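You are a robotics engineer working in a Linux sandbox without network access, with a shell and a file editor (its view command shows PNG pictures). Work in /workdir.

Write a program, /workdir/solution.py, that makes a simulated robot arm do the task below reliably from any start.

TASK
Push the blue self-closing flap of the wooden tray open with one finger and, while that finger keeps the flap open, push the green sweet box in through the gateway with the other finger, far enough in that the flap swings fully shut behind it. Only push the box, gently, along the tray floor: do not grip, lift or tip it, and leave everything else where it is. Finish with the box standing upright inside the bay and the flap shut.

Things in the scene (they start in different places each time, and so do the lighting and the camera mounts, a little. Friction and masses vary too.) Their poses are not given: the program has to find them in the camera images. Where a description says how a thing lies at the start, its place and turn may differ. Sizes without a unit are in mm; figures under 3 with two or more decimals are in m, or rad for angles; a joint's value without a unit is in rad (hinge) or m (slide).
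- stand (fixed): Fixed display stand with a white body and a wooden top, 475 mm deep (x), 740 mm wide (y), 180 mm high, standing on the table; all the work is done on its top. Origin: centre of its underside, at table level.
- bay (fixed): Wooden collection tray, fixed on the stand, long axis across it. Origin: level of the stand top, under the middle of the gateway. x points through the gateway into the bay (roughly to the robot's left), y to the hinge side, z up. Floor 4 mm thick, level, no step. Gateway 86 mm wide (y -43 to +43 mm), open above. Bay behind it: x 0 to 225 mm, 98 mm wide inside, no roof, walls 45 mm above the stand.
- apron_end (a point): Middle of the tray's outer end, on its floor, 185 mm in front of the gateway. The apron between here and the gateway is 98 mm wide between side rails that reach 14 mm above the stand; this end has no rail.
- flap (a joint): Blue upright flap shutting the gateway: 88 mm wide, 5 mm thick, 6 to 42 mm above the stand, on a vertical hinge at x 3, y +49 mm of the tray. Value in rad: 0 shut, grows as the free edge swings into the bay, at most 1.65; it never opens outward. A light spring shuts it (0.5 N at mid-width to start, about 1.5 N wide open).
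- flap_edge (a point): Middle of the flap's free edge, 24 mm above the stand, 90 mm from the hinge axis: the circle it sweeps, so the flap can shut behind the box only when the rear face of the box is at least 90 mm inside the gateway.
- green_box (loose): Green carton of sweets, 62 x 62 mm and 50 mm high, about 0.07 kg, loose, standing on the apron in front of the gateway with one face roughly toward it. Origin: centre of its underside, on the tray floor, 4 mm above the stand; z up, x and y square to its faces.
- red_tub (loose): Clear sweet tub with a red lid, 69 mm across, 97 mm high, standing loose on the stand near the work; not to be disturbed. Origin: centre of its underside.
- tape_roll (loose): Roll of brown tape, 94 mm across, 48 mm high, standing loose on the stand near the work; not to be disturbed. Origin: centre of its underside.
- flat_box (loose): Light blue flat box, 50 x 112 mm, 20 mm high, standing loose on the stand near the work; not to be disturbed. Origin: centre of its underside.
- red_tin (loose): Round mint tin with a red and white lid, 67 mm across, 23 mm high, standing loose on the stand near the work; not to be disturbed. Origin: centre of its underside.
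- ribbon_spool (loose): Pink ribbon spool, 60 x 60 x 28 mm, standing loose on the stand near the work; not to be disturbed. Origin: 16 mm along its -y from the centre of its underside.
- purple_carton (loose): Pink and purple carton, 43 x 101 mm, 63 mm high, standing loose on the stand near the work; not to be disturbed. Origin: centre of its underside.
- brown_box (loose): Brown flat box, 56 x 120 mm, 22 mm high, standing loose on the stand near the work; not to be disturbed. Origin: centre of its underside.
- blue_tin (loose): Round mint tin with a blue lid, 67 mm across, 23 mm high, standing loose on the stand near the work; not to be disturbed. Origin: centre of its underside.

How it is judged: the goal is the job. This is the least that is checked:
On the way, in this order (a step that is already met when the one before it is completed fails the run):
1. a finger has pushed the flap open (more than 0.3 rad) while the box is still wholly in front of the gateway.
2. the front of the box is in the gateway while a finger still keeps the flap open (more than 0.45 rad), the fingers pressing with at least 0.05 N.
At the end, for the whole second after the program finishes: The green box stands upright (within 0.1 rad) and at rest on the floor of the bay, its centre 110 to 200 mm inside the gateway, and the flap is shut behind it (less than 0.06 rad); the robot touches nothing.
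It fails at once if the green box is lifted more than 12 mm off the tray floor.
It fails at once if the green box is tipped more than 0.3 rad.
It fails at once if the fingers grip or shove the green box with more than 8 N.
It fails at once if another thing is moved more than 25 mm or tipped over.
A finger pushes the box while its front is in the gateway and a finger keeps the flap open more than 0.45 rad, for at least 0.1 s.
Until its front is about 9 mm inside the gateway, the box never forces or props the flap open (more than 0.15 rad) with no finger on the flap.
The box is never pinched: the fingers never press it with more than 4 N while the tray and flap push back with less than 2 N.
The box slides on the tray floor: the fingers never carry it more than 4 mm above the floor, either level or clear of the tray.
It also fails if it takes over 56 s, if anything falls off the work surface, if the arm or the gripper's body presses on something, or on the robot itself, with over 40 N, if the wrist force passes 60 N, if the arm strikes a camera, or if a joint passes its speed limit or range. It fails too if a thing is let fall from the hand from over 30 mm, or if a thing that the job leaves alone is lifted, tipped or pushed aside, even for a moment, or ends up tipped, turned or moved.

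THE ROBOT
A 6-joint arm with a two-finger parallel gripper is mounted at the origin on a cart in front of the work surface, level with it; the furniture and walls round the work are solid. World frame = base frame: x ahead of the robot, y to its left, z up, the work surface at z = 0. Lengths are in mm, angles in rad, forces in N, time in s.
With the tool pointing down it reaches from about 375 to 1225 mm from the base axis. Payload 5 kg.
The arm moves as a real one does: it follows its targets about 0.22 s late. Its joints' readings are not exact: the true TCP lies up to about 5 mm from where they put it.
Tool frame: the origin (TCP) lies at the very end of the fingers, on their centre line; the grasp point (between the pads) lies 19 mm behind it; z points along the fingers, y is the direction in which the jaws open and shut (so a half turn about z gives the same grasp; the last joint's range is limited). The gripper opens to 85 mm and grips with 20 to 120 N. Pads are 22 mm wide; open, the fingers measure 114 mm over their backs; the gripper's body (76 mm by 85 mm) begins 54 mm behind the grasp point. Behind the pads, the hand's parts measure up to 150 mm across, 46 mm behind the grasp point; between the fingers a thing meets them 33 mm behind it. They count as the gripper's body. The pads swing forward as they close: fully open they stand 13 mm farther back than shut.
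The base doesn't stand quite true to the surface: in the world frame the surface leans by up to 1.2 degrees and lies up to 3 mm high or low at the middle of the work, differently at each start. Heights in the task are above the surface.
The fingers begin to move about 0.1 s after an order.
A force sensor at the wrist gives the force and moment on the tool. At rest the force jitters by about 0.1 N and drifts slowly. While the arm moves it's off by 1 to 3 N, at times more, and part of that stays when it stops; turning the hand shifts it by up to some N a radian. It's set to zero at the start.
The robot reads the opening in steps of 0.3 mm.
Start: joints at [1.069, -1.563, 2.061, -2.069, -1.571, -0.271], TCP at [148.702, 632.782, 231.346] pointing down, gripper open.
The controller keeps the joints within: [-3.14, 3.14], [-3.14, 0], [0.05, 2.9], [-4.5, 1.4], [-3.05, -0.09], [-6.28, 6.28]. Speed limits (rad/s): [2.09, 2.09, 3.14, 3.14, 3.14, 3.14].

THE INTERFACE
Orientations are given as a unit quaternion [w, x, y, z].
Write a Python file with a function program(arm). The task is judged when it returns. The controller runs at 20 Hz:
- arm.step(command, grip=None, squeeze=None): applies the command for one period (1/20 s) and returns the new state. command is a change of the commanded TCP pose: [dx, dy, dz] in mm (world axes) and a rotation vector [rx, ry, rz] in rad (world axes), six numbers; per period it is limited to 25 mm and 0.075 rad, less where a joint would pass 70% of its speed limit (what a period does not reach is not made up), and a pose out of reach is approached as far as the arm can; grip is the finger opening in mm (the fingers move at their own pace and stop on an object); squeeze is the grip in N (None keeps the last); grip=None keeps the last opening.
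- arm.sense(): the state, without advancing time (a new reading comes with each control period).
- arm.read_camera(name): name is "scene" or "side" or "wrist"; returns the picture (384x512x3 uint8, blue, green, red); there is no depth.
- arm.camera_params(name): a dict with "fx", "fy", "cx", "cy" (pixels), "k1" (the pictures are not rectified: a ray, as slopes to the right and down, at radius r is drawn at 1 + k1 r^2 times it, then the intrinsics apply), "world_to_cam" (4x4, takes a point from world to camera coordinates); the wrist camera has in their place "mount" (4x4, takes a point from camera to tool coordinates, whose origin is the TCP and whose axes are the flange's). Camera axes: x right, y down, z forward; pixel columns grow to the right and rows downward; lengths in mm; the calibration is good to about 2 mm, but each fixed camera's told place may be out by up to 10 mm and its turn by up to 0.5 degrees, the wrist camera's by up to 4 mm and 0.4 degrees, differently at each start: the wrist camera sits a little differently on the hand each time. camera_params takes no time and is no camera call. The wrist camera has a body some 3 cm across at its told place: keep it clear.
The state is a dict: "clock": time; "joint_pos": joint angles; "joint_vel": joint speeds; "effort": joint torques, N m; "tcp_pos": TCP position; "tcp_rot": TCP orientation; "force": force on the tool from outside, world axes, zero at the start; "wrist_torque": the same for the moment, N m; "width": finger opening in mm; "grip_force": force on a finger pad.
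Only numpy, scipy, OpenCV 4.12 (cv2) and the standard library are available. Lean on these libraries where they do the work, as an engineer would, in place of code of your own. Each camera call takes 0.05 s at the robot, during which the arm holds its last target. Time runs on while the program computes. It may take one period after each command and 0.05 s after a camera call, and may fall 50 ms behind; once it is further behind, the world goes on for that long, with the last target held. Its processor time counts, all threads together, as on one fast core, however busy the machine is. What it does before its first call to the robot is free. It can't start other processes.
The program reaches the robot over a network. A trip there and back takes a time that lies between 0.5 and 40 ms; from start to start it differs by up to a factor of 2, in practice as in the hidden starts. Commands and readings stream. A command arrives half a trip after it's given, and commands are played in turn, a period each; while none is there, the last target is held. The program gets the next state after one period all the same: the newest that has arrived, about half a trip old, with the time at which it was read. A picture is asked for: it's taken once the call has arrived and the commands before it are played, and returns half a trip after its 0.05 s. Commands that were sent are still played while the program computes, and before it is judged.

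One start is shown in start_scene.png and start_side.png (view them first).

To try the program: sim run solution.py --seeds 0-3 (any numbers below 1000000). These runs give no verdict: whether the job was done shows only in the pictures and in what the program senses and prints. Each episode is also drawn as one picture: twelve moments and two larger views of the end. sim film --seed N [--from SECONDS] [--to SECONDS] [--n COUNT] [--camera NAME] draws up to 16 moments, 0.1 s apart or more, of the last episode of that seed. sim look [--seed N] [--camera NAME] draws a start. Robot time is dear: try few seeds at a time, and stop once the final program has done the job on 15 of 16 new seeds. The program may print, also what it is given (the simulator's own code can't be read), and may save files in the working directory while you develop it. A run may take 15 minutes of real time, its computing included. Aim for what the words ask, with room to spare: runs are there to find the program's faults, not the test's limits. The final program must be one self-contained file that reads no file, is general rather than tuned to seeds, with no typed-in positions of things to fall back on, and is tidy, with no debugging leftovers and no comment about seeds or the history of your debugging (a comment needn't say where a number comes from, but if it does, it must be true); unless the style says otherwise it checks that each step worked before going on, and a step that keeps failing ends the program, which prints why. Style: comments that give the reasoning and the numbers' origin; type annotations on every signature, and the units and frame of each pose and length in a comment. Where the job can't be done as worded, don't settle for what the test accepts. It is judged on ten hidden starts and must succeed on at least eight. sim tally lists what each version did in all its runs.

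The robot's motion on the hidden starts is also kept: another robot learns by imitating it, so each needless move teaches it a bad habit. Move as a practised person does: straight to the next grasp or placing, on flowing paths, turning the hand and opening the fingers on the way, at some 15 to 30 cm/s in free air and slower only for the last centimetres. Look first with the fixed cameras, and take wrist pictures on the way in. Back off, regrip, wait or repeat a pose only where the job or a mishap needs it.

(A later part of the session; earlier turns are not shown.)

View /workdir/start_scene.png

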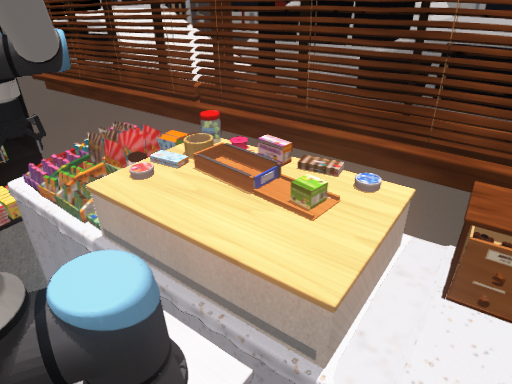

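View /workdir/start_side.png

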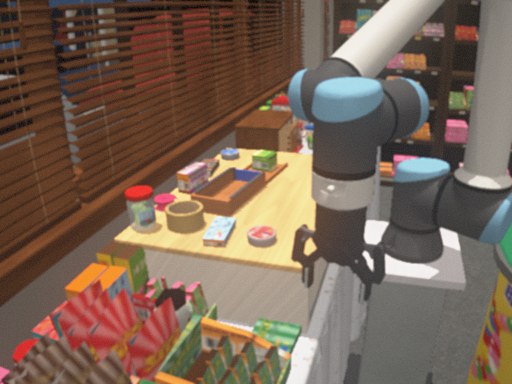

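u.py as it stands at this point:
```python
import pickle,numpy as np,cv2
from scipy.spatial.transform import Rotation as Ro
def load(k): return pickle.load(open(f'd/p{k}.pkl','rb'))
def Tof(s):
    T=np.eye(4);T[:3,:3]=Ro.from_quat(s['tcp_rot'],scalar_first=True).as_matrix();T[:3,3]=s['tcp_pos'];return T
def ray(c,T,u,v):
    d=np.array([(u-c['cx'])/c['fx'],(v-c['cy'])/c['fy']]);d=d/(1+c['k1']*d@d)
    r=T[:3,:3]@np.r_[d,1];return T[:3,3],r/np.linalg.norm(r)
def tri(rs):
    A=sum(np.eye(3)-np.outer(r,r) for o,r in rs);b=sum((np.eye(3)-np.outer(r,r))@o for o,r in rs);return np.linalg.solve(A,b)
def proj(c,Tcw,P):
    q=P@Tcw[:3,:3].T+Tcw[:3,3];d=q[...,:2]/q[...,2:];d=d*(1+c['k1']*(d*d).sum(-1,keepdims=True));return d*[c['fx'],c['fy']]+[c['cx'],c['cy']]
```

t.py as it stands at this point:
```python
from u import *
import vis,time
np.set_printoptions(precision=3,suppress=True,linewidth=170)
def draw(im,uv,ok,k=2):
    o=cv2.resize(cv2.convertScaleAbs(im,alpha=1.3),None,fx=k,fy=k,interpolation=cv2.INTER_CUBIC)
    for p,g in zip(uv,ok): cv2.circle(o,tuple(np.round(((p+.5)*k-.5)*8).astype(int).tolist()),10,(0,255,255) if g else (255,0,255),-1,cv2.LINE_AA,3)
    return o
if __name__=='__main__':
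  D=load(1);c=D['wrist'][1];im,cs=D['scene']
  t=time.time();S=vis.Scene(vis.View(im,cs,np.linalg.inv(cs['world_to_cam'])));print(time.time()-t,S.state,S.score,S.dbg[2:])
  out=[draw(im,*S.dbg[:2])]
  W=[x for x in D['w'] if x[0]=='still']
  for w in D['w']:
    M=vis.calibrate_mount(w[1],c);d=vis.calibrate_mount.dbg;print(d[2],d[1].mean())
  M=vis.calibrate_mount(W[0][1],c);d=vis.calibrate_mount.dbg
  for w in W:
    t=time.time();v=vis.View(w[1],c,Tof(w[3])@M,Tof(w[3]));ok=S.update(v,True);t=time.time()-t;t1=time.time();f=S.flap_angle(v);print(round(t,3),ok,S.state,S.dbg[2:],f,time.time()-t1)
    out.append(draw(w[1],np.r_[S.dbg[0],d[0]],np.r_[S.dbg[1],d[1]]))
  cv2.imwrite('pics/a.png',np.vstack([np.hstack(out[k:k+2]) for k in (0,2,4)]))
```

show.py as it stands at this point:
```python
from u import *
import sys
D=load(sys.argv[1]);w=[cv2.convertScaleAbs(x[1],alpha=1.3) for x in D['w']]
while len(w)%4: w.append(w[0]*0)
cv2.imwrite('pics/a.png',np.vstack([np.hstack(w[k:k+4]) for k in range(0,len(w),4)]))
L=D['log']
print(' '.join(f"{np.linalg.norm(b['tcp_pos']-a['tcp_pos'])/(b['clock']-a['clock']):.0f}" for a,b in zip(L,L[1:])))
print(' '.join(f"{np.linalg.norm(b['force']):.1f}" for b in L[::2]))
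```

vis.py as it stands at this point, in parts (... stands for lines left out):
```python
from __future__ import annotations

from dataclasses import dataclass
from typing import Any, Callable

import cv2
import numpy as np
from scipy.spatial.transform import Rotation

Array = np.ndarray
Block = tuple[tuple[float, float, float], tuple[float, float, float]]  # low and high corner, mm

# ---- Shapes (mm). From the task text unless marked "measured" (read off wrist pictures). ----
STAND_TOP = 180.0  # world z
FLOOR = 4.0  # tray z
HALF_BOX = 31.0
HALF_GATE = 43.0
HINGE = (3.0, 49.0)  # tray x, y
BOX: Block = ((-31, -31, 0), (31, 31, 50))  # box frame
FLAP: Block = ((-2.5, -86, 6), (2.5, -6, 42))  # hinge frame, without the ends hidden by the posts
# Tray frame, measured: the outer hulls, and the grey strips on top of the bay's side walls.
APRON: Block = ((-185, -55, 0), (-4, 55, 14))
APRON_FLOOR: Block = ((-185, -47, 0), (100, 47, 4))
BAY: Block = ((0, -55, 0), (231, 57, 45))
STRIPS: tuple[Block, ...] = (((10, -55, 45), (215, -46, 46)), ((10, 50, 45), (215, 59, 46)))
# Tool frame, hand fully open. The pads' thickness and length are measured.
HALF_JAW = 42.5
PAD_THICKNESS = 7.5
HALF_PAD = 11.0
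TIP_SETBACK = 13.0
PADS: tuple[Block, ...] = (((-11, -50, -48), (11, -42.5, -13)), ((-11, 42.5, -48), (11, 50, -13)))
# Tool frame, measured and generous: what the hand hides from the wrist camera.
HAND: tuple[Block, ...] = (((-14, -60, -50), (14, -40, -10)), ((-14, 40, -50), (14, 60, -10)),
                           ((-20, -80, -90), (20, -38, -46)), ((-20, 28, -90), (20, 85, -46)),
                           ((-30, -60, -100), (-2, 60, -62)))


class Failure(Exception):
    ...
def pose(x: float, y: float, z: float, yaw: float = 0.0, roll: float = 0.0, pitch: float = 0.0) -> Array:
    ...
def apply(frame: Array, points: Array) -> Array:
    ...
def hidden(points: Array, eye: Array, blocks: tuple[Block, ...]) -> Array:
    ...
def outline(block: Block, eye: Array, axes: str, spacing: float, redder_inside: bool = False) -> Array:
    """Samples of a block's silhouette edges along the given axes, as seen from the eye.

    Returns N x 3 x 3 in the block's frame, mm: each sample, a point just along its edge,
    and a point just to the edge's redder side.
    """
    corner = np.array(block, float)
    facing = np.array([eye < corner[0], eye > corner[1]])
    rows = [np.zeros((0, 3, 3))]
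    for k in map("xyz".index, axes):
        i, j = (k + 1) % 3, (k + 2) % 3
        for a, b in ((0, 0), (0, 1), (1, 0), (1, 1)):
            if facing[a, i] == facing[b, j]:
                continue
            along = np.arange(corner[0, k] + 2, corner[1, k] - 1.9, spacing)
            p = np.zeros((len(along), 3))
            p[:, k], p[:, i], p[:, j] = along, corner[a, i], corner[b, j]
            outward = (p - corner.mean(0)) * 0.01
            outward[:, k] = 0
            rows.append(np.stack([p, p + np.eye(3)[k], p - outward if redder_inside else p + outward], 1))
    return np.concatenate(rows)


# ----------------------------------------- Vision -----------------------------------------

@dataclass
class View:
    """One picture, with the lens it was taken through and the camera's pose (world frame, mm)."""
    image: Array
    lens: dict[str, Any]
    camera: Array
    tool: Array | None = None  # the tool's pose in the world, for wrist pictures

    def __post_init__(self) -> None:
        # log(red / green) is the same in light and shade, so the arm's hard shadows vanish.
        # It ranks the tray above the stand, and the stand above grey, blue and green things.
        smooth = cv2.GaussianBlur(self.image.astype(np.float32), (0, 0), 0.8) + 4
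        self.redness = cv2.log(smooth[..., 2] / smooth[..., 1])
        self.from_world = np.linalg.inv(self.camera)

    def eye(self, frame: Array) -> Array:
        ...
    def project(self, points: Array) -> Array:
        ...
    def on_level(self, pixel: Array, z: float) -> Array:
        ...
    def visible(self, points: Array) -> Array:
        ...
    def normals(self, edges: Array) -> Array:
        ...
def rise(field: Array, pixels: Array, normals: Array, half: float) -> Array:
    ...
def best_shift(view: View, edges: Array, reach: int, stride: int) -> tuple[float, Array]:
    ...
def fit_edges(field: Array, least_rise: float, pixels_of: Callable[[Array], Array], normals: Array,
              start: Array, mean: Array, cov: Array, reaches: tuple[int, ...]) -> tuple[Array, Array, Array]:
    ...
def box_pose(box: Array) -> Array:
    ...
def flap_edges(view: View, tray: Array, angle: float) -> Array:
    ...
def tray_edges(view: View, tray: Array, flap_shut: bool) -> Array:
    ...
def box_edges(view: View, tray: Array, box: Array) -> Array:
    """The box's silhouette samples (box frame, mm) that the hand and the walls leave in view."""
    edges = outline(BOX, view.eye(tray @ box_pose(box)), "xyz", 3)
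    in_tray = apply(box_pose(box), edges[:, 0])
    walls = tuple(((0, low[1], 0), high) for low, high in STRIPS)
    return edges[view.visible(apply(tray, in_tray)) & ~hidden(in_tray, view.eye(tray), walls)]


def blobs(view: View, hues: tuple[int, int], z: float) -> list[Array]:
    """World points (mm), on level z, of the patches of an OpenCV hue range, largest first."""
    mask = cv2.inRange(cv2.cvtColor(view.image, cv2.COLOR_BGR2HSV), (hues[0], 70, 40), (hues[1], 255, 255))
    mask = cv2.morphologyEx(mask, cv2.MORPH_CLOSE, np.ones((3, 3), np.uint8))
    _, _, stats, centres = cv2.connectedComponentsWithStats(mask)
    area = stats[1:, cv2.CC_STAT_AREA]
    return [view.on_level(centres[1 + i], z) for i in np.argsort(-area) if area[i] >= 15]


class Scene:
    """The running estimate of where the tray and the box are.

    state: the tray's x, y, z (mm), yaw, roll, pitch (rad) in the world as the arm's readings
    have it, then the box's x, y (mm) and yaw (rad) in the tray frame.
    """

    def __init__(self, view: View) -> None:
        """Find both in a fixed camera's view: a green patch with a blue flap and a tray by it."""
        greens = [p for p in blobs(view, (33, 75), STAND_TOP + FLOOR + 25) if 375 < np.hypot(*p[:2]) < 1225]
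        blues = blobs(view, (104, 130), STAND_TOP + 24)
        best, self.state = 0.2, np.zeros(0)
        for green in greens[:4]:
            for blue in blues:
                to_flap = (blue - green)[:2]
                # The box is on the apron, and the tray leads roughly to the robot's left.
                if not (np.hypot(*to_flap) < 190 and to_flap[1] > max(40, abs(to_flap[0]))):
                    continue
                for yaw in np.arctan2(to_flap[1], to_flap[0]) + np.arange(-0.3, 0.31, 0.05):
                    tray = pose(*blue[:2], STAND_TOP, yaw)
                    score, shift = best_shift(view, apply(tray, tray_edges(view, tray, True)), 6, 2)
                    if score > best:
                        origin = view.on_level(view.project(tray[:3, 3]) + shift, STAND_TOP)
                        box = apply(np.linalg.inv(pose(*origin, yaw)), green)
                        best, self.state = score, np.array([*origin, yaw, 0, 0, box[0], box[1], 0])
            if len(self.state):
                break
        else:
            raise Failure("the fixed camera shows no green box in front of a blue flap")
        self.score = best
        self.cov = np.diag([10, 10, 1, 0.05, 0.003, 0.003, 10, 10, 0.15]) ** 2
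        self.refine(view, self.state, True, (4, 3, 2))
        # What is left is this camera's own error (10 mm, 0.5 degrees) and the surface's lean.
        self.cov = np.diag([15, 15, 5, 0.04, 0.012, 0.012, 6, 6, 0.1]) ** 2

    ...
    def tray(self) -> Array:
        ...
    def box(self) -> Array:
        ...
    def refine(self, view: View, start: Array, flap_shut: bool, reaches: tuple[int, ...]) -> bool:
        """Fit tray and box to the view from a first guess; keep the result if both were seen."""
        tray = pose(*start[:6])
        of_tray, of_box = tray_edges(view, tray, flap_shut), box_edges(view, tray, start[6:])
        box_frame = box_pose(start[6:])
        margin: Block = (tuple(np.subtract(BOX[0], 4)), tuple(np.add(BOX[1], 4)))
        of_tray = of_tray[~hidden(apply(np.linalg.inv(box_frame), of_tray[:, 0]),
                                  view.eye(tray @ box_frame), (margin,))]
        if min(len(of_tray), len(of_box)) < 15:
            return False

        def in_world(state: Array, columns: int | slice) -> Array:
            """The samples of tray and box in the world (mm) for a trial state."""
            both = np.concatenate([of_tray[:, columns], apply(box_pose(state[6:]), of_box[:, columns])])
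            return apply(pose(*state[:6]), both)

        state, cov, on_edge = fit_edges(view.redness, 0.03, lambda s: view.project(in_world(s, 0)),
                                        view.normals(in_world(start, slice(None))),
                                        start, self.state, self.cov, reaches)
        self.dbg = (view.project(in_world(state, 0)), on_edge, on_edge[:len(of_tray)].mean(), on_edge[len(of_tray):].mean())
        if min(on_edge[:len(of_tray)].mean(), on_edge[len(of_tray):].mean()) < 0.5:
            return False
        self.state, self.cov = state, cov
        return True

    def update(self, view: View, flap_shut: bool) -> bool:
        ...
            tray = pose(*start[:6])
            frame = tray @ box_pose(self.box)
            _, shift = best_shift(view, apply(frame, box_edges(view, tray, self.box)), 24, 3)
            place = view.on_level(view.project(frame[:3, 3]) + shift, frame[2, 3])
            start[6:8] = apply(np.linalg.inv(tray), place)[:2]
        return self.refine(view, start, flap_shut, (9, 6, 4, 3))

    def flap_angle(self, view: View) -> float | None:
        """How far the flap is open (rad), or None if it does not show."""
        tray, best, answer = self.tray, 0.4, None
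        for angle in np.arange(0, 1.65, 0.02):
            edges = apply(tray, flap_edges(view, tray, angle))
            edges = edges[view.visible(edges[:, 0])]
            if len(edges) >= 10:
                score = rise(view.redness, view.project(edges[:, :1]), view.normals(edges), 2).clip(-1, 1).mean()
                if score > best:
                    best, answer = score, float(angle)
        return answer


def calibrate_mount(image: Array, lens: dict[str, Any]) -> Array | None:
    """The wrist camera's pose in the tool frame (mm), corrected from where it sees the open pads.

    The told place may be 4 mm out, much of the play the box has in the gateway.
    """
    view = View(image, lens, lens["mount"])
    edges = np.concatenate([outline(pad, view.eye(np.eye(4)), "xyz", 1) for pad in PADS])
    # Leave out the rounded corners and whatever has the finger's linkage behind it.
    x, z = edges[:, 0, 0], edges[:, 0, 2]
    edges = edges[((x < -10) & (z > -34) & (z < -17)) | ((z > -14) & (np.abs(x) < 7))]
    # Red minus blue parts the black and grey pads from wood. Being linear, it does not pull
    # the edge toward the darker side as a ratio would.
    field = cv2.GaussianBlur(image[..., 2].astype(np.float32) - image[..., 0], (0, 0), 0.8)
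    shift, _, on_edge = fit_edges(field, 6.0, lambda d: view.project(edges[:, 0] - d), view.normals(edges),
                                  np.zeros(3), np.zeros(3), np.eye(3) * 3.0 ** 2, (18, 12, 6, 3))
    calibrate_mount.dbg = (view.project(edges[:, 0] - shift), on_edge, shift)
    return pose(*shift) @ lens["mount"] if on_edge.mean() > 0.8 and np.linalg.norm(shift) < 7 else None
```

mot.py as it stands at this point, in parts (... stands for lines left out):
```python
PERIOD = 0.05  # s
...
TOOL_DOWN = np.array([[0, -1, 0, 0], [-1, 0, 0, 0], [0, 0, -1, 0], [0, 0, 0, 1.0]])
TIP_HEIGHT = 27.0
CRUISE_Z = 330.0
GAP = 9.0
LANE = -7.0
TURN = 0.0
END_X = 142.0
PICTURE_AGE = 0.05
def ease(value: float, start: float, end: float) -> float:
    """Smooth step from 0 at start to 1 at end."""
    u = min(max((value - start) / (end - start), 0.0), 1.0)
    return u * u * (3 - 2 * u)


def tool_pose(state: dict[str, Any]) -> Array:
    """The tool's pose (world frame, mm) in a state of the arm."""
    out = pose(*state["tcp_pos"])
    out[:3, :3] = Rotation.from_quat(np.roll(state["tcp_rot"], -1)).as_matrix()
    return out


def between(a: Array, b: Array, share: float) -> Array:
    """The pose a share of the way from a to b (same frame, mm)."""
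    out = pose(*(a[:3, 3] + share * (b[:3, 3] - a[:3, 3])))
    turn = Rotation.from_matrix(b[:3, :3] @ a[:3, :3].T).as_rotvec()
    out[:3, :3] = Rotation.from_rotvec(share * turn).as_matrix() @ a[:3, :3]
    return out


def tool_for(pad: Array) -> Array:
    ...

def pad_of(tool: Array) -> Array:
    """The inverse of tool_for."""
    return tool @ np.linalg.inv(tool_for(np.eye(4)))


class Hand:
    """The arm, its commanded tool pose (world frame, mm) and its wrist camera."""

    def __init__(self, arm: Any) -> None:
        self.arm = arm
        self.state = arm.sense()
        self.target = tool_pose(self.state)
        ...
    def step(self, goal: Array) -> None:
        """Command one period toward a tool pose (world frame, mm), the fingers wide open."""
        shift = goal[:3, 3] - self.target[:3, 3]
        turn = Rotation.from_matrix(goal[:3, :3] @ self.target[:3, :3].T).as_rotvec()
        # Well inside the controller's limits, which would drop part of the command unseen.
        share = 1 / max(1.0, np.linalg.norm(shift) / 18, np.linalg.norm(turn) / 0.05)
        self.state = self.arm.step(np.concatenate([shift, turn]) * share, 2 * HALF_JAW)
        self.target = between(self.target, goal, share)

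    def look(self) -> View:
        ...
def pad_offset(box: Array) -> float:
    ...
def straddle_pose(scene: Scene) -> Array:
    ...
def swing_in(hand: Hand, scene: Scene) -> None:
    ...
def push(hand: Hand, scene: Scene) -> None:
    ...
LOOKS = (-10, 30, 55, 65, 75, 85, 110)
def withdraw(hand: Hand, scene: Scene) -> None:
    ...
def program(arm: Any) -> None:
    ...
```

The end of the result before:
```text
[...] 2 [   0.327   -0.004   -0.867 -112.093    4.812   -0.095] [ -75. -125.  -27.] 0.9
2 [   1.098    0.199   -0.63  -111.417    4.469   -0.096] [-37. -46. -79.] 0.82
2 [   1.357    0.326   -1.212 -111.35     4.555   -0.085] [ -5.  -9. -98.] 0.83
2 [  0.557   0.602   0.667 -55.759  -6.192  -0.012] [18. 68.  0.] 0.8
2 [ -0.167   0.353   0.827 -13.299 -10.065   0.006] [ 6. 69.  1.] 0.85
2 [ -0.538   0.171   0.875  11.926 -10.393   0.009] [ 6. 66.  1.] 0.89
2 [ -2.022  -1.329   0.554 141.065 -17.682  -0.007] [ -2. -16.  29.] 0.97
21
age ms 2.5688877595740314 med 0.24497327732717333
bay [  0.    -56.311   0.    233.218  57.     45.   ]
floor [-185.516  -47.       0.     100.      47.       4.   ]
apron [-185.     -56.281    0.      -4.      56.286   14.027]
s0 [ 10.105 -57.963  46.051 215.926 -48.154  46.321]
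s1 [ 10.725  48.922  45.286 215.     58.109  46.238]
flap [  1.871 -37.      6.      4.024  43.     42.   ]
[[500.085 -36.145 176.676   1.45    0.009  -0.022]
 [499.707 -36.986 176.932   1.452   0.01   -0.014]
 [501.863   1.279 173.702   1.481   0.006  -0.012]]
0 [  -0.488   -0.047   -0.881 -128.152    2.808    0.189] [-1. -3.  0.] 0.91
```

```bash
cd /workdir; python3 - <<'E'
s=open('vis.py').read()
def rep(a,b):
    global s
    assert a in s,a
    s=s.replace(a,b)
rep("from __future__ import annotations\n\nfrom dataclasses import dataclass\n",'''"""Push the green box through the tray's self-closing flap.

The wide-open hand comes down astride the box with its jaws along the tray. As it moves
forward, the back of the front finger swings the flap open some 30 mm ahead of the box, and
the pad of the rear finger pushes the box. The jaws are 23 mm wider than the box, so they
never grip it. The flap is only 90 mm long: the front finger runs off its edge about when the
box's rear reaches the gateway, and the flap then slides along the box and shuts behind it.

A fixed camera gives a first guess of tray and box; wrist pictures on the way in refine it by
fitting their outlines.

Frames (lengths in mm, angles in rad, poses as 4x4 matrices):
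  world  the robot's base frame.
  tray   on the stand top under the gateway's middle; x into the bay, y to the hinge, z up.
  box    the middle of the box's underside; x toward the gateway, z up.
  tool   the TCP; z along the fingers, y along the jaws.
  pad    the middle of the lower edge of the rear finger's pad; x the way it pushes, z up.
"""
''')
rep("@dataclass\nclass View:","class View:")
rep('''    """One picture, with the lens it was taken through and the camera's pose (world frame, mm)."""
    image: Array
    lens: dict[str, Any]
    camera: Array
    tool: Array | None = None  # the tool's pose in the world, for wrist pictures

    def __post_init__(self) -> None:
''','''    """One picture, with the lens it was taken through and where it was taken from."""

    def __init__(self, image: Array, lens: dict[str, Any], camera: Array, tool: Array | None = None) -> None:
        """camera and, for a wrist picture, tool are poses in the world (mm)."""
        self.image, self.lens, self.camera, self.tool = image, lens, camera, tool
''')
rep('read off wrist pictures','from wrist pictures')
rep('''FLAP: Block = ((-2.5, -86, 6), (2.5, -6, 42))  # hinge frame, without the ends hidden by the posts
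''','''# Hinge frame, without the ends that the posts hide. Measured: its colour shows 3 mm thick, not 5.
FLAP: Block = ((-1.5, -86, 6), (1.5, -6, 42))
''')
rep("APRON: Block = ((-185, -55, 0), (-4, 55, 14))","APRON: Block = ((-185, -56.3, 0), (-4, 56.3, 14))")
rep("BAY: Block = ((0, -55, 0), (231, 57, 45))","BAY: Block = ((0, -56.3, 0), (233, 56.3, 45))")
rep("(((10, -55, 45), (215, -46, 46)), ((10, 50, 45), (215, 59, 46)))","(((10.5, -58, 45), (215.5, -48.5, 46)), ((10.5, 48.5, 45), (215.5, 58, 46)))")
rep("PAD_THICKNESS = 7.5\n","")
rep("TIP_SETBACK = 13.0\n","TIP_SETBACK = 13.0  # the open fingers end this far behind the TCP\n")
rep("        self.score = best\n","")
rep("        self.dbg = (view.project(in_world(state, 0)), on_edge, on_edge[:len(of_tray)].mean(), on_edge[len(of_tray):].mean())\n","")
rep("    calibrate_mount.dbg = (view.project(edges[:, 0] - shift), on_edge, shift)\n","")
rep('''        box_frame = box_pose(start[6:])
        margin: Block = (tuple(np.subtract(BOX[0], 4)), tuple(np.add(BOX[1], 4)))
        of_tray = of_tray[~hidden(apply(np.linalg.inv(box_frame), of_tray[:, 0]),
                                  view.eye(tray @ box_frame), (margin,))]
''','''        of_tray = of_tray[~behind_box(view, tray, start[6:], of_tray[:, 0])]
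''')
rep('''def blobs(''','''def behind_box(view: View, tray: Array, box: Array, points: Array) -> Array:
    """Which points (tray frame, mm) the box hides, taking it 4 mm larger all round."""
    frame = box_pose(box)
    return hidden(apply(np.linalg.inv(frame), points), view.eye(tray @ frame), (((-35, -35, -4), (35, 35, 54)),))


def blobs(''')
rep('''    def flap_angle(self, view: View) -> float | None:
        """How far the flap is open (rad), or None if it does not show."""
        tray, best, answer = self.tray, 0.4, None
        for angle in np.arange(0, 1.65, 0.02):
            edges = apply(tray, flap_edges(view, tray, angle))
            edges = edges[view.visible(edges[:, 0])]
            if len(edges) >= 10:
                score = rise(view.redness, view.project(edges[:, :1]), view.normals(edges), 2).clip(-1, 1).mean()
                if score > best:
                    best, answer = score, float(angle)
        return answer
''','''    def flap_angle(self, view: View) -> float | None:
        """How far the flap is open (rad), or None if it does not show between shut and 0.7 rad."""
        # Redness rises by more than 1 from blue to wood, and by less than 0.4 at grey edges.
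        tray, best, answer = self.tray, 0.4, None
        for angle in np.arange(0, 0.7, 0.02):
            edges = flap_edges(view, tray, angle)
            edges = apply(tray, edges[~behind_box(view, tray, self.box, edges[:, 0])])
            edges = edges[view.visible(edges[:, 0])]
            if len(edges) >= 10:
                score = rise(view.redness, view.project(edges[:, :1]), view.normals(edges), 4).mean()
                if score > best:
                    best, answer = score, float(angle)
        return answer
''')
rep('''    def flap_angle(''','''    def expect_box(self, box: Array) -> None:
        """Take it that a finger has moved the box to about here (tray frame: x, y in mm, yaw in rad)."""
        self.state[6:] = box
        self.cov[6:, :] = self.cov[:, 6:] = 0
        self.cov[6:, 6:] = np.diag([5, 5, 0.08]) ** 2

    def flap_angle(''')
open('vis.py','w').write(s)
E
cat > mot.py <<'E'


# ----------------------------------------- Motion -----------------------------------------

PERIOD = 0.05  # s
TRIES = 3
# The tool's axes in the pad frame: pointing down, with the wrist camera away from the hinge.
TOOL_DOWN = np.array([[0, -1, 0, 0], [-1, 0, 0, 0], [0, 0, -1, 0], [0, 0, 0, 1.0]])
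# Fingertips' tray z, mm: 15 below the flap's top and 13 above the rails, with the knuckles
# (39 above the open tips) 12 above the box. Pushing this low cannot tip a box 62 long.
TIP_HEIGHT = 27.0
CRUISE_Z = 330.0  # TCP's world z, mm: the fingertips pass 65 above the tallest thing, the tub
GAP = 9.0  # mm between rear pad and box on the way down; the front pad has 14
# Tray y of the box's centre in the gateway, mm. Away from the hinge, so that it is the finger
# that holds the flap and not the box's corner, yet 5 clear of the far post.
LANE = -7.0
# The pad's tray y in the bay, mm: once off the finger, the flap slides the box to the far
# wall (centre at -18), and the pad has to stay behind that centre.
BAY_LANE = -13.0
# Tray x of the box's centre at the end, mm: its rear is 21 past the flap's sweep, and the
# front finger 21 short of the end wall.
END_X = 142.0
# Tray x of the box's commanded front when it is checked, mm: the last place to stop short of
# the gateway. The arm's lag has the true front some 15 behind, with the flap just opening.
CHECK_X = -8.0
PUSH_SPEED = 70.0  # mm/s
BUMP = 6.0  # N: twice the reading's error in motion; box and flap together take about 2


def ease(value: float, start: float, end: float) -> float:
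    """Smooth step from 0 at start to 1 at end."""
    u = min(max((value - start) / (end - start), 0.0), 1.0)
    return u * u * (3 - 2 * u)


def between(a: Array, b: Array, share: float) -> Array:
    """The pose a share of the way from a to b (same frame, mm)."""
    out = pose(*(a[:3, 3] + share * (b[:3, 3] - a[:3, 3])))
    turn = Rotation.from_matrix(b[:3, :3] @ a[:3, :3].T).as_rotvec()
    out[:3, :3] = Rotation.from_rotvec(share * turn).as_matrix() @ a[:3, :3]
    return out


def tool_pose(state: dict[str, Any]) -> Array:
    """The tool's pose (world frame, mm) in a state of the arm."""
    out = pose(*state["tcp_pos"])
    out[:3, :3] = Rotation.from_quat(np.roll(state["tcp_rot"], -1)).as_matrix()
    return out


def tool_for(pad: Array) -> Array:
    """The tool's pose for a pose of the pad (same frame, mm)."""
    return pad @ pose(HALF_JAW, 0, -TIP_SETBACK) @ TOOL_DOWN


def pad_in_tray(tool: Array, scene: Scene) -> Array:
    """The pad's pose (tray frame, mm) for a pose of the tool (world frame, mm)."""
    return np.linalg.inv(scene.tray) @ tool @ np.linalg.inv(tool_for(np.eye(4)))


def planar(frame: Array) -> Array:
    """A pose's x, y (mm) and yaw (rad) in its parent frame."""
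    return np.array([frame[0, 3], frame[1, 3], np.arctan2(frame[1, 0], frame[0, 0])])


class Hand:
    """The arm, its commanded tool pose (world frame, mm) and its wrist camera."""

    def __init__(self, arm: Any) -> None:
        self.arm = arm
        self.target = tool_pose(arm.sense())
        self.sinking = 0.0  # commanded speed downward, mm/s
        self.forces: list[Array] = []  # world axes, N
        self.lens = arm.camera_params("wrist")
        self.mount: Array | None = None  # the camera's corrected pose in the tool frame, mm

    def step(self, goal: Array) -> None:
        """Command one period toward a tool pose (world frame, mm), the fingers wide open."""
        shift = goal[:3, 3] - self.target[:3, 3]
        turn = Rotation.from_matrix(goal[:3, :3] @ self.target[:3, :3].T).as_rotvec()
        # Stay inside the controller's limits, which would drop part of the command unseen.
        share = 1 / max(1.0, np.linalg.norm(shift) / 22, np.linalg.norm(turn) / 0.05)
        self.forces.append(self.arm.step(np.concatenate([shift, turn]) * share, 2 * HALF_JAW)["force"])
        self.target = between(self.target, goal, share)
        self.sinking = -shift[2] * share / PERIOD

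    def hold(self, seconds: float) -> None:
        """Keep the target, so that the arm catches up with it."""
        for _ in range(round(seconds / PERIOD)):
            self.step(self.target)

    def bumped(self) -> bool:
        """Whether the force has jumped; judged against the last second, as the reading drifts."""
        jump = np.mean(self.forces[-3:], 0) - np.median(self.forces[-25:-5], 0)
        return bool(np.linalg.norm(jump) > BUMP)

    def look(self) -> View:
        """A wrist picture, which may be taken on the move."""
        before = self.arm.sense()
        image = self.arm.read_camera("wrist")
        after = self.arm.sense()
        # The picture is one camera call (a period) older than the reading that comes with it.
        span = max(after["clock"] - before["clock"], PERIOD)
        tool = between(tool_pose(after), tool_pose(before), PERIOD / span)
        if self.mount is None:
            self.mount = calibrate_mount(image, self.lens)
        return View(image, self.lens, tool @ (self.lens["mount"] if self.mount is None else self.mount), tool)


def pad_offset(box: Array) -> float:
    """How far toward the hinge from the box's centre line to put the pad (box frame, mm).

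    box is x, y (mm) and yaw (rad) in the tray frame. More offset opens the flap wider ahead of
    the box, but the box only follows the pad while the push it needs lies within the pad's
    width. That place comes from quasi-static sliding along the steering path of push(), with
    the box's weight on its corners (44 mm out), where it is hardest to turn.
    """
    _, y, yaw = box
    u = np.linspace(0, 1, 11)
    done, rate = u * u * (3 - 2 * u), 6 * u * (1 - u) / (CHECK_X - box[0] - HALF_BOX)
    sideways = (LANE - y + HALF_BOX * yaw) * rate - yaw * (1 - done)
    needed = (44 ** 2 + HALF_BOX ** 2) * yaw * rate - HALF_BOX * sideways
    return float(np.clip(needed.min() + HALF_PAD - 4, 0, None))  # 4 mm of pad to spare


def straddle_pose(scene: Scene) -> Array:
    """The tool's pose (world frame, mm) with a finger on each side of the box, touching nothing."""
    pad = box_pose(scene.box) @ pose(-HALF_BOX - GAP, pad_offset(scene.box), TIP_HEIGHT - FLOOR)
    return scene.tray @ tool_for(pad)


def find_scene(arm: Any) -> Scene:
    """The first estimate, from a fixed camera; the scene camera faces both flap and box."""
    for name in ("scene", "scene", "side"):
        lens = arm.camera_params(name)
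        try:
            return Scene(View(arm.read_camera(name), lens, np.linalg.inv(lens["world_to_cam"])))
        except Failure:
            continue
    raise Failure("the fixed cameras show no green box in front of a blue flap")


def swing_in(hand: Hand, scene: Scene) -> bool:
    """One sweep to just above the box, still sinking; True if the last wrist picture fitted.

    The hand goes round the base and only draws in late: on a straight line the upper arm
    would lean back into the sweet dispenser that stands behind the robot's left shoulder.
    """
    start, goal = hand.target, straddle_pose(scene)  # world frame, mm
    radius, bearing = np.hypot(*start[:2, 3]), np.arctan2(start[1, 3], start[0, 3])
    # 290 mm/s, reached in 0.75 s and shed in 1.5 s; times below are in periods.
    count = round((radius * abs(np.arctan2(goal[1, 3], goal[0, 3]) - bearing) / 290 + 1.1) / PERIOD)
    speed = np.array([ease(k, -1, 14) * ease(k, count, count - 30) for k in range(count + 1)])
    progress = np.cumsum(speed) / speed.sum()
    seen = False
    for k, u in enumerate(progress):
        # The first of these shows the whole tray, the last shows the box from above.
        if count - k in (17, 10, 3):
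            seen = scene.update(hand.look(), True)
            continue  # the picture took this period
        goal = between(goal, straddle_pose(scene), 0.35)  # glide to each new estimate
        r = radius + (np.hypot(*goal[:2, 3]) - radius) * u ** 3
        b = bearing + (np.arctan2(goal[1, 3], goal[0, 3]) - bearing) * u
        # Half the descent overlaps the sweep, which leaves the fingertips 35 mm above the box.
        z = (start[2, 3] + (CRUISE_Z - start[2, 3]) * ease(k, -1, 22)
             + (goal[2, 3] - CRUISE_Z) * ease(k, count - 18, count + 16))
        tool = between(start, goal, u)
        tool[:3, 3] = r * np.cos(b), r * np.sin(b), z
        hand.step(tool)
    return seen


def look_again(hand: Hand, scene: Scene, flap_shut: bool) -> View | None:
    """Stand still until a wrist picture fits, and return it; None if none does."""
    for _ in range(TRIES):
        hand.hold(0.2)
        view = hand.look()
        if scene.update(view, flap_shut):
            return view
    return None


def lift(hand: Hand, scene: Scene, along: float) -> None:
    """Rise 100 mm, first moving `along` mm in tray x so that no pad drags on the box."""
    start = hand.target
    for k in range(1, 19):
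        # The drift toward the gateway, above the box, brings the flap into the camera's view.
        shift = (along * ease(k, 0, 5) - 25 * ease(k, 8, 18), 0, 100 * ease(k, 1, 18))  # tray axes
        hand.step(pose(*(scene.tray[:3, :3] @ shift)) @ start)


def stop_if_bumped(hand: Hand, scene: Scene, doing: str) -> None:
    """Let go and end the job if the hand has run into something."""
    if hand.bumped():
        hand.step(tool_pose(hand.arm.sense()))  # take back the lead the command has on the arm
        lift(hand, scene, -5)
        raise Failure(f"the hand met something while {doing}")


def lower(hand: Hand, scene: Scene) -> None:
    """Sink astride the box, leaving the last 5 mm to blend into the push."""
    if scene.box[0] + HALF_BOX > -30:
        raise Failure("there is no room for a finger between the box and the flap")
    goal, speed = straddle_pose(scene), max(hand.sinking, 0.0)  # world frame, mm; mm/s
    while (height := hand.target[2, 3] - goal[2, 3]) > 5:
        speed = min(speed + 400 * PERIOD, 130, np.sqrt(2 * 130 * height))
        tool = between(hand.target, goal, 0.4)
        tool[2, 3] = hand.target[2, 3] - speed * PERIOD
        hand.step(tool)
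        stop_if_bumped(hand, scene, "coming down round the box")


def gateway_fault(hand: Hand, scene: Scene, offset: float) -> str | None:
    """Why the box should not go on into the gateway, or None; offset as from pad_offset (mm)."""
    view = hand.look()
    scene.expect_box(planar(pad_in_tray(view.tool, scene) @ pose(HALF_BOX, -offset, 0)))
    if not scene.update(view, False):
        view = look_again(hand, scene, False)
        if view is None:
            return "the box is not in front of the rear finger"
    # Where its front corners will pass if it keeps its present place on the pad (tray y, mm).
    on_pad = np.linalg.inv(pad_in_tray(view.tool, scene)) @ box_pose(scene.box)
    corners = apply(on_pad, np.array([[HALF_BOX, -HALF_BOX, 0], [HALF_BOX, HALF_BOX, 0]]))[:, 1] + LANE + offset
    if np.abs(corners).max() > HALF_GATE - 1:
        return "the box is not lined up with the gateway"
    angle = scene.flap_angle(view)
    if angle is not None and angle < 0.06:
        return "the front finger is not opening the flap"
    return None


def push(hand: Hand, scene: Scene) -> str | None:
    """Push the box into the bay in one stroke, or stop before the gateway and return why."""
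    tray, box = scene.tray, scene.box.copy()
    offset = pad_offset(box)
    # All in the tray frame, mm: where the pad meets the box, where it is, and where it ends.
    x0, y0, _ = apply(box_pose(box), np.array([-HALF_BOX, offset, 0]))
    x, _, z = pad_in_tray(hand.target, scene)[:3, 3]
    end, speed, checked = END_X - HALF_BOX, 0.0, False
    while x < end:
        # Gathering speed this slowly, the pad closes the gap and meets the box at under 40 mm/s.
        speed = min(speed + 80 * PERIOD, PUSH_SPEED, np.sqrt(2 * 150 * (end - x)))
        x = min(x + speed * PERIOD, end)
        front = x + 2 * HALF_BOX
        if front > CHECK_X and not checked:
            checked = True
            if fault := gateway_fault(hand, scene, offset):
                return fault
            continue  # the picture took this period
        z += 0.4 * (TIP_HEIGHT - z)
        # Square the box up and bring it into its lane on the apron. It only moves on to the
        # far wall once the flap is off the finger and the box's rear is through the gateway.
        steer = ease(x, x0, CHECK_X - 2 * HALF_BOX)
        y = y0 + min(x - x0, 0) * box[2] + (LANE + offset - y0) * steer
        y += (BAY_LANE - LANE - offset) * ease(front, 65, 120)
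        tray = between(tray, scene.tray, 0.25)  # glide to the newest estimate
        hand.step(tray @ tool_for(pose(x, y, z, box[2] * (1 - steer))))
        stop_if_bumped(hand, scene, "pushing the box")
    scene.expect_box(np.array([END_X, BAY_LANE - 4, 0]))
    return None


def draw_back(hand: Hand, scene: Scene) -> None:
    """Slide the box back along the apron with the front finger, and rise for a new start."""
    start, distance = hand.target, 80.0  # mm: 23 of play between the jaws, 57 for the box
    for k in range(1, 41):
        hand.step(pose(*(scene.tray[:3, 0] * -distance * ease(k, 0, 40))) @ start)
        stop_if_bumped(hand, scene, "drawing the box back")
    pad_x = pad_in_tray(hand.target, scene)[0, 3]
    scene.expect_box(np.array([pad_x + 2 * HALF_JAW - HALF_BOX, scene.box[1], 0]))
    lift(hand, scene, 8)


def confirm(hand: Hand, scene: Scene) -> None:
    """See from above that the box stands in the bay and the flap has shut."""
    for _ in range(TRIES):
        view = look_again(hand, scene, False)
        if view is None:
            raise Failure("the box is not to be seen standing in the bay")
        if not 110 < scene.box[0] < 200:
            raise Failure(f"the box stopped with its centre {scene.box[0]:.0f} mm inside the gateway")
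        angle = scene.flap_angle(view)
        if angle is not None and angle < 0.06:
            return
    raise Failure("the flap has not shut behind the box")


def program(arm: Any) -> None:
    """Do the job, and print how it ended."""
    try:
        scene, hand = find_scene(arm), Hand(arm)
        seen = swing_in(hand, scene)
        for _ in range(TRIES):
            if not seen and look_again(hand, scene, True) is None:
                raise Failure("the wrist camera cannot make out the tray and the box")
            lower(hand, scene)
            fault = push(hand, scene)
            if fault is None:
                break
            print(f"Drawing the box back: {fault}.")
            draw_back(hand, scene)
            seen = False
        else:
            raise Failure(f"after {TRIES} tries, {fault}")
        lift(hand, scene, -8)
        confirm(hand, scene)
        print(f"Done: the box's centre is {scene.box[0]:.0f} mm inside the gateway and the flap is shut.")
    except Failure as why:
        print(f"Stopped: {why}.")
E
cat >> wrap.py <<'E'
np.set_printoptions(precision=3, suppress=True, linewidth=200)
_fe=fit_edges; _last={}
def fit_edges(*a):
    r=_fe(*a); _last['in']=r[2].mean(); _last['v']=r[0]; return r
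_up=Scene.update
def _u(s,v,f):
    ok=_up(s,v,f); print(ok,s.state,round(_last['in'],2),'pad',planar(np.linalg.inv(box_pose(s.box))@pad_in_tray(v.tool,s)),round(pad_in_tray(v.tool,s)[2,3],1)); return ok
Scene.update=_u
_fa=Scene.flap_angle
def _f(s,v):
    a=_fa(s,v); print('flap',a); return a
Scene.flap_angle=_f
_cm=calibrate_mount
def calibrate_mount(*a):
    m=_cm(*a); print('mount',m is not None,_last['v'],round(_last['in'],2)); return m
E
cat vis.py mot.py > solution.py; cat solution.py wrap.py > dev.py
cat > t.py <<'E'
from u import *
from solution import *
np.set_printoptions(precision=3,suppress=True,linewidth=170)
D=load(1);im,cs=D['scene'];T=np.linalg.inv(cs['world_to_cam'])
print(Scene(View(im,cs,T)).state)
try: print('side',Scene(View(*D['side'],np.linalg.inv(D['side'][1]['world_to_cam']))).state)
except Failure as e: print(e)
for i in [1,2,3]+list(range(5,30)):
    try: S=Scene(View(cv2.imread(f'pics/look_{i}.png'),cs,T));print(i,S.state,round(pad_offset(S.box),1))
    except Failure as e: print(i,e)
for k in (2,3):
    F=np.array([s['force'] for s in load(k)['log']]);print(max(np.linalg.norm(F[i-3:i].mean(0)-np.median(F[i-25:i-5],0)) for i in range(85,len(F))))
E
python3 t.py
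```

```text
[ 509.036  -41.558  180.454    1.429    0.      -0.003 -128.619   -0.499    0.186]
the fixed camera shows no green box in front of a blue flap
1 [ 476.933   36.544  179.603    1.82     0.001   -0.003 -135.7      1.887    0.024] 7.0
2 [ 502.891    1.346  179.794    1.427    0.001   -0.003 -112.432    3.068    0.002] 7.0
3 [ 435.42   -84.291  178.965    1.604    0.      -0.001 -128.84     1.523    0.131] 7.0
5 [ 496.785  -26.5    180.384    1.417    0.      -0.003 -113.745   -4.397    0.037] 7.0
6 [ 428.292 -110.362  178.625    1.587    0.       0.001 -126.839    0.158    0.06 ] 7.0
7 [435.811  -3.597 178.843   1.595   0.001   0.002 -94.377  -2.661   0.127] 7.0
8 [ 435.949  -57.835  178.649    1.568    0.001    0.    -117.021    8.072    0.194] 7.0
9 [453.696  27.566 178.988   1.753   0.      0.    -95.12    0.257   0.182] 7.0
10 [ 448.194  -22.671  179.887    1.771    0.001   -0.004 -107.597    3.504    0.161] 7.0
11 [ 463.66   -19.213  179.941    1.46     0.001   -0.003 -132.833    3.726   -0.047] 5.5
12 [ 482.353  -20.349  179.053    1.362    0.002   -0.001 -128.91     3.307    0.017] 7.0
13 [490.846 -73.912 179.937   1.447   0.001  -0.003 -93.069  -5.074   0.078] 7.0
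14 [ 507.559   58.483  180.239    1.477    0.      -0.002 -140.523    3.967   -0.017] 6.5
15 [ 447.957    4.928  178.698    1.801    0.001    0.001 -106.186    3.079    0.156] 7.0
16 [ 476.619   -2.257  179.233    1.44     0.001   -0.001 -108.47     1.535    0.124] 7.0
17 [486.883 -57.806 178.677   1.526   0.001   0.001 -99.308   0.156   0.231] 7.0
18 [ 473.587  -43.828  179.083    1.574    0.002   -0.001 -127.346   -0.184    0.108] 7.0
19 [464.119  33.819 180.      1.42    0.      0.    -91.053  -4.556   0.   ] 7.0
20 [489.985 -11.248 178.565   1.403   0.001   0.002 -91.91    1.043   0.104] 7.0
21 [ 488.873  -41.487  178.772    1.68     0.001   -0.001 -117.796   -4.546    0.123] 7.0
22 [ 502.377  -16.667  179.53     1.4      0.001   -0.002 -111.094    6.142    0.104] 7.0
23 [ 454.092  -80.996  179.131    1.688    0.001   -0.    -108.922  -17.916    0.184] 7.0
24 [ 478.736   10.325  180.141    1.404    0.001   -0.003 -110.932    5.536    0.   ] 7.0
25 [ 462.007  -77.216  178.743    1.68     0.001    0.001 -108.984    0.306    0.071] 7.0
26 [ 458.036  -83.743  179.143    1.576   -0.       0.    -124.943    0.433    0.187] 7.0
27 [ 493.101   -6.515  179.576    1.743    0.001   -0.002 -103.239   -0.491    0.059] 7.0
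28 [ 498.606    8.102  180.461    1.5      0.      -0.003 -101.993    1.192    0.081] 7.0
29 [ 482.873   16.312  178.855    1.459    0.001   -0.001 -102.115   -6.876    0.134] 7.0
1.7711218432156666
1.8063541488343973
```

```bash
cd /workdir; python3 - <<'E'
s=open('mot.py').read()
a=s.index('def find_scene');b=s.index('def swing_in')
s=s[:a]+'''def find_scene(arm: Any) -> Scene:
    """The first estimate, from the fixed camera that faces both the flap and the box."""
    lens = arm.camera_params("scene")
    for _ in range(TRIES):
        view = View(arm.read_camera("scene"), lens, np.linalg.inv(lens["world_to_cam"]))
        if (state := first_guess(view)) is not None:
            return Scene(view, state)
    raise Failure("the scene camera shows no green box in front of a blue flap")


'''+s[b:]
open('mot.py','w').write(s)
s=open('vis.py').read()
a=s.index('class Scene:');b=s.index('        self.cov = np.diag([10, 10')
s=s[:a]+'''def first_guess(view: View) -> Array | None:
    """A rough Scene.state from a green patch, a blue one near it, and a tray that fits them."""
    greens = [p for p in blobs(view, (33, 75), STAND_TOP + FLOOR + 25) if 375 < np.hypot(*p[:2]) < 1225]
    blues = blobs(view, (104, 130), STAND_TOP + 24)
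    best, state = 0.2, None
    for green in greens[:4]:
        for blue in blues:
            to_flap = (blue - green)[:2]
            # The box is on the apron, and the tray leads roughly to the robot's left.
            if not (np.hypot(*to_flap) < 190 and to_flap[1] > max(40, abs(to_flap[0]))):
                continue
            for yaw in np.arctan2(to_flap[1], to_flap[0]) + np.arange(-0.3, 0.31, 0.05):
                tray = pose(*blue[:2], STAND_TOP, yaw)
                score, shift = best_shift(view, apply(tray, tray_edges(view, tray, True)), 6, 2)
                if score > best:
                    origin = view.on_level(view.project(tray[:3, 3]) + shift, STAND_TOP)
                    box = apply(np.linalg.inv(pose(*origin, yaw)), green)
                    best, state = score, np.array([*origin, yaw, 0, 0, box[0], box[1], 0])
    return state


class Scene:
    """The running estimate of where the tray and the box are.

    state: the tray's x, y, z (mm), yaw, roll, pitch (rad) in the world as the arm's readings
    have it, then the box's x, y (mm) and yaw (rad) in the tray frame. cov: its covariance.
    """

    def __init__(self, view: View, guess: Array) -> None:
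        """Start from a fixed camera's view and the first guess made from it."""
        self.state = guess
'''+s[b:]
open('vis.py','w').write(s)
E
cat vis.py mot.py > solution.py; cat solution.py wrap.py > dev.py; for s in 22 18 16 10; do sim run dev.py --seeds $s; done
```

```text
seed 22: ran (12.7 s)
  peaks (forces smoothed over 0.04 s; joint_speed as a share of its limit): {'wrist_N': 1.59, 'joint_speed': 0.23}
  printed:
    d/p76774.pkl
    mount True [ 1.866 -1.162 -0.813] 0.84
    True [ 470.969  -60.81   173.157    1.74     0.014    0.006 -118.102    6.428    0.068] 1.0 pad [ 20.437 -75.222   0.125] 170.3
    True [ 472.037  -60.283  173.301    1.74     0.013    0.004 -117.62     7.125    0.065] 0.96 pad [-19.968 -26.009   0.055] 165.0
    True [ 472.595  -60.279  174.125    1.741    0.012    0.    -117.219    7.628    0.068] 0.94 pad [-36.572   1.374   0.008] 139.2
    True [472.028 -60.51  175.022   1.741   0.011   0.002 -54.611  -4.585   0.028] 0.83 pad [-30.998   6.33   -0.019] 26.0
    flap 0.32
    True [470.896 -62.47  174.277   1.741   0.012   0.003 141.129 -17.881   0.003] 0.95 pad [-59.239   3.42   -0.003] 123.5
    flap 0.0
    Done: the box's centre is 141 mm inside the gateway and the flap is shut.
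seed 22 drawn, picture: /workdir/pics/film_11_22.png
1 run
seed 18: ran (11.6 s)
  peaks (forces smoothed over 0.04 s; joint_speed as a share of its limit): {'wrist_N': 1.55, 'joint_speed': 0.23}
  printed:
    d/p76774.pkl
    mount True [ 2.387 -1.113  2.866] 0.93
    True [502.227  84.707 178.721   1.473  -0.011  -0.007 -97.476   3.421   0.003] 0.94 pad [ 51.021 -52.634   0.226] 164.2
    True [503.14   85.038 177.544   1.474  -0.01   -0.006 -96.745   2.97    0.009] 0.9 pad [ -7.836 -21.032   0.088] 161.5
    True [504.098  85.333 177.131   1.476  -0.01   -0.007 -96.47    2.337   0.01 ] 0.91 pad [-33.726   2.592   0.012] 137.6
    True [503.858  86.626 177.906   1.476  -0.013  -0.007 -55.979  -6.151   0.007] 0.92 pad [-30.977   7.729  -0.004] 26.3
    flap 0.28
    True [500.924  84.347 177.894   1.476  -0.013  -0.008 141.476 -18.049  -0.008] 0.97 pad [-58.404   1.431   0.008] 122.6
    flap 0.0
    Done: the box's centre is 141 mm inside the gateway and the flap is shut.
seed 18 drawn, picture: /workdir/pics/film_12_18.png
1 run
seed 16: ran (12.3 s)
  peaks (forces smoothed over 0.04 s; joint_speed as a share of its limit): {'wrist_N': 1.6, 'joint_speed': 0.23}
  printed:
    d/p76774.pkl
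    mount True [2.416 0.175 1.863] 0.97
    True [ 500.866  -30.945  178.479    1.598    0.013    0.014 -105.189    3.096    0.138] 0.99 pad [ 33.381 -72.228   0.154] 164.6
    True [ 502.071  -30.503  178.125    1.599    0.014    0.014 -104.658    2.954    0.139] 0.96 pad [-15.91  -24.762   0.061] 159.5
    True [ 502.698  -30.599  178.54     1.6      0.012    0.011 -104.435    2.997    0.14 ] 0.91 pad [-36.263   2.636   0.009] 134.9
    True [502.511 -30.21  179.603   1.599   0.01    0.011 -56.263  -4.996   0.027] 0.99 pad [-31.296   6.499   0.001] 26.0
    flap 0.28
    True [500.108 -32.116 179.702   1.598   0.01    0.01  141.324 -18.221  -0.003] 0.96 pad [-59.005   2.311   0.004] 122.5
    flap 0.0
    Done: the box's centre is 141 mm inside the gateway and the flap is shut.
seed 16 drawn, picture: /workdir/pics/film_13_16.png
1 run
seed 10: ran (12.73 s)
  peaks (forces smoothed over 0.04 s; joint_speed as a share of its limit): {'wrist_N': 1.49, 'joint_speed': 0.23}
  printed:
    d/p76774.pkl
    mount True [ 2.708  1.819 -1.24 ] 0.98
    True [ 472.36    -4.977  175.07     1.512    0.017   -0.006 -131.787    4.738   -0.178] 0.94 pad [ 55.809 -56.452   0.163] 169.5
    True [ 473.699   -4.779  175.317    1.512    0.019   -0.008 -131.386    4.361   -0.199] 0.94 pad [ -4.316 -23.113   0.084] 164.6
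    True [ 474.607   -4.882  176.482    1.513    0.018   -0.014 -131.001    4.045   -0.194] 0.94 pad [-32.66   -0.834   0.018] 139.6
    True [473.504  -6.115 176.491   1.512   0.015  -0.012 -55.398  -7.595  -0.016] 0.89 pad [-31.158   1.83   -0.006] 26.8
    flap 0.24
    True [471.803  -7.156 175.368   1.512   0.016  -0.01  141.176 -16.881  -0.009] 0.94 pad [-59.751   1.474   0.009] 123.7
    flap 0.02
    Done: the box's centre is 141 mm inside the gateway and the flap is shut.
seed 10 drawn, picture: /workdir/pics/film_14_10.png
1 run
```

```bash
cd /workdir; python3 show.py 76774; cat dev.py - > dev2.py <<'E'
_gf=gateway_fault; _n=[0]
def gateway_fault(*a):
    r=_gf(*a); _n[0]+=1
    return "forced fault" if _n[0]==1 else r
E
sim run dev2.py --seeds 6; sim film --seed 10 --from 7.8 --to 10.8 --n 16 --camera wrist
```

```text
1 3 8 19 33 51 72 95 120 145 171 196 220 242 261 275 286 293 297 298 298 296 294 291 289 288 287 287 287 287 287 286 286 286 286 285 285 285 285 284 284 283 283 283 282 282 281 281 280 280 279 278 278 277 277 276 275 275 274 273 272 271 271 270 269 268 267 266 264 260 256 251 244 237 228 219 193 145 162 180 183 176 149 105 104 105 107 108 107 89 97 111 118 122 123 122 120 116 111 106 100 92 88 81 74 67 61 54 46 37 31 25 22 22 23 26 29 33 37 41 45 49 53 57 61 64 66 68 69 70 71 71 71 71 71 71 71 71 70 70 70 67 52 58 63 65 66 67 67 68 68 68 69 69 69 69 70 70 70 70 70 70 70 70 70 70 70 70 70 70 71 71 71 71 71 71 71 71 70 70 70 70 70 70 70 70 70 70 70 70 70 68 65 60 55 48 41 32 21 8 16 34 53 73 94 113 130 144 155 162 166 165 159 147 130 106 81 58
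0.1 0.3 0.2 0.7 1.2 1.2 1.3 2.4 1.8 2.4 0.7 1.9 2.5 2.6 1.7 0.8 1.1 1.3 1.2 2.3 2.2 2.0 2.1 0.8 1.6 1.9 1.3 1.7 1.7 2.3 1.1 1.0 1.1 0.5 1.4 1.1 2.1 2.7 0.7 2.9 1.3 1.9 1.4 1.2 0.8 1.0 0.7 1.2 1.2 0.2 1.0 1.0 0.6 0.7 0.8 0.8 0.5 0.3 0.7 0.5 0.7 1.4 0.8 1.2 0.6 0.8 0.4 1.4 1.5 1.8 1.5 1.1 1.8 2.4 1.7 2.2 2.0 0.5 0.9 1.1 1.1 1.6 0.9 1.4 1.1 1.3 0.9 0.7 0.7 1.6 1.3 0.3 1.0 1.3 1.2 1.8 1.3 0.8 0.9 0.5 0.7 1.2 1.2 1.0 1.4 1.6 1.4 2.1 1.2 1.2
seed 6: ran (17.49 s)
  peaks (forces smoothed over 0.04 s; joint_speed as a share of its limit): {'wrist_N': 1.7, 'joint_speed': 0.23}
  printed:
    d/p76774.pkl
    mount True [ 0.399 -1.916  3.629] 0.88
    True [469.69   31.159 177.107   1.612   0.023  -0.005 -97.606   4.774  -0.01 ] 0.9 pad [ 52.936 -71.499   0.147] 167.9
    True [470.526  31.349 176.158   1.614   0.026  -0.002 -96.534   3.97   -0.036] 0.92 pad [ -6.645 -26.077   0.081] 163.3
    True [471.241  31.062 175.594   1.615   0.025  -0.004 -96.203   3.564  -0.035] 0.85 pad [-34.276   3.292   0.021] 137.6
    True [471.358  31.724 176.955   1.614   0.024  -0.005 -54.556  -5.269  -0.001] 0.84 pad [-31.279   6.398  -0.005] 25.8
    flap 0.32
    Drawing the box back: forced fault.
    True [471.603  31.443 176.847   1.614   0.025  -0.009 -93.48   -7.453   0.006] 0.85 pad [-71.486   6.908  -0.005] 122.2
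    True [471.404  31.678 177.462   1.613   0.025  -0.009 -55.109  -6.952   0.004] 0.81 pad [-31.236   6.605  -0.003] 26.4
    flap 0.3
    True [469.327  29.614 176.56    1.613   0.025  -0.008 142.466 -18.069  -0.003] 0.95 pad [-60.297   2.484   0.003] 123.8
    flap 0.0
    Done: the box's centre is 142 mm inside the gateway and the flap is shut.
seed 6 drawn, picture: /workdir/pics/film_15_6.png
1 run
picture: /workdir/pics/part_1_10.png
```

View /workdir/pics/part_1_10.png

```bash
cd /workdir; sim film --seed 16 --from 6.6 --to 11.1 --n 16 --camera side
```

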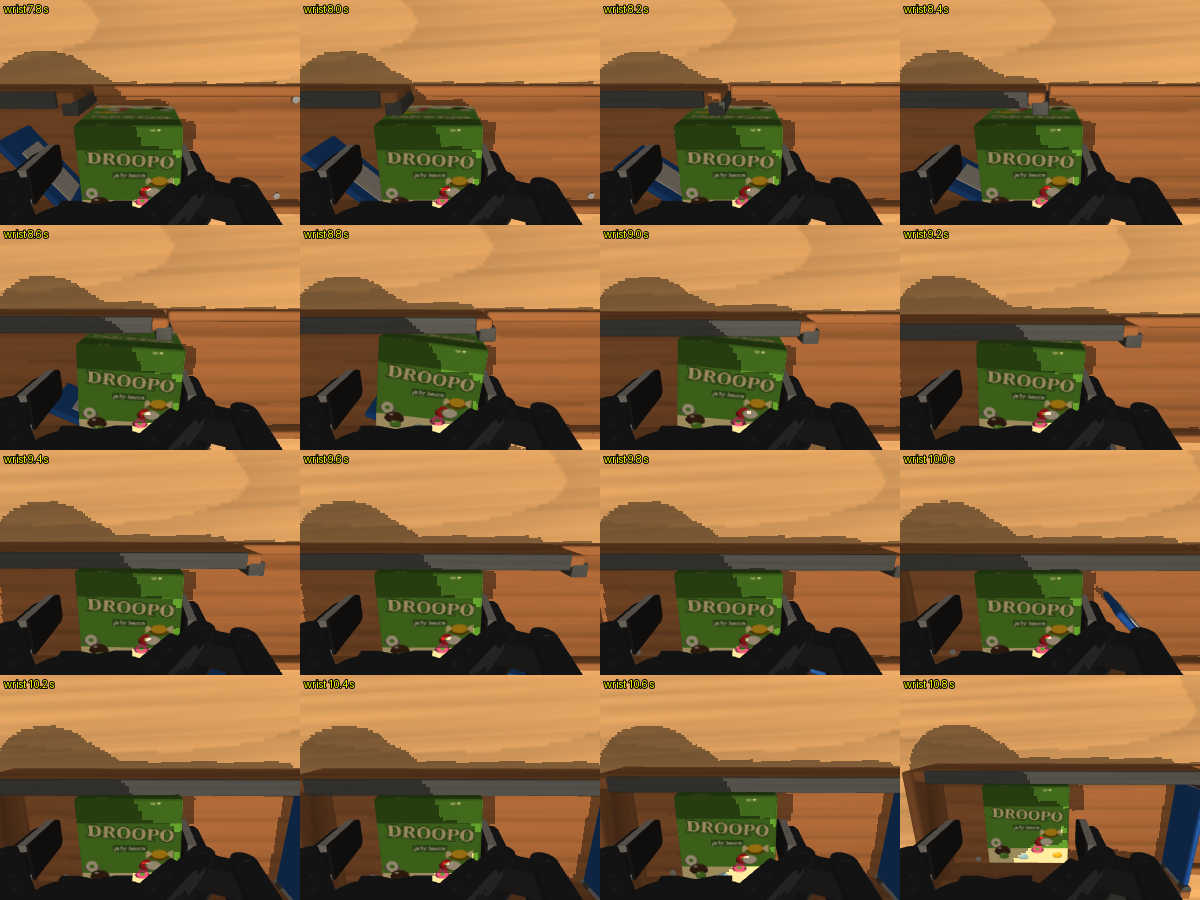

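```text
picture: /workdir/pics/part_2_16.png
```

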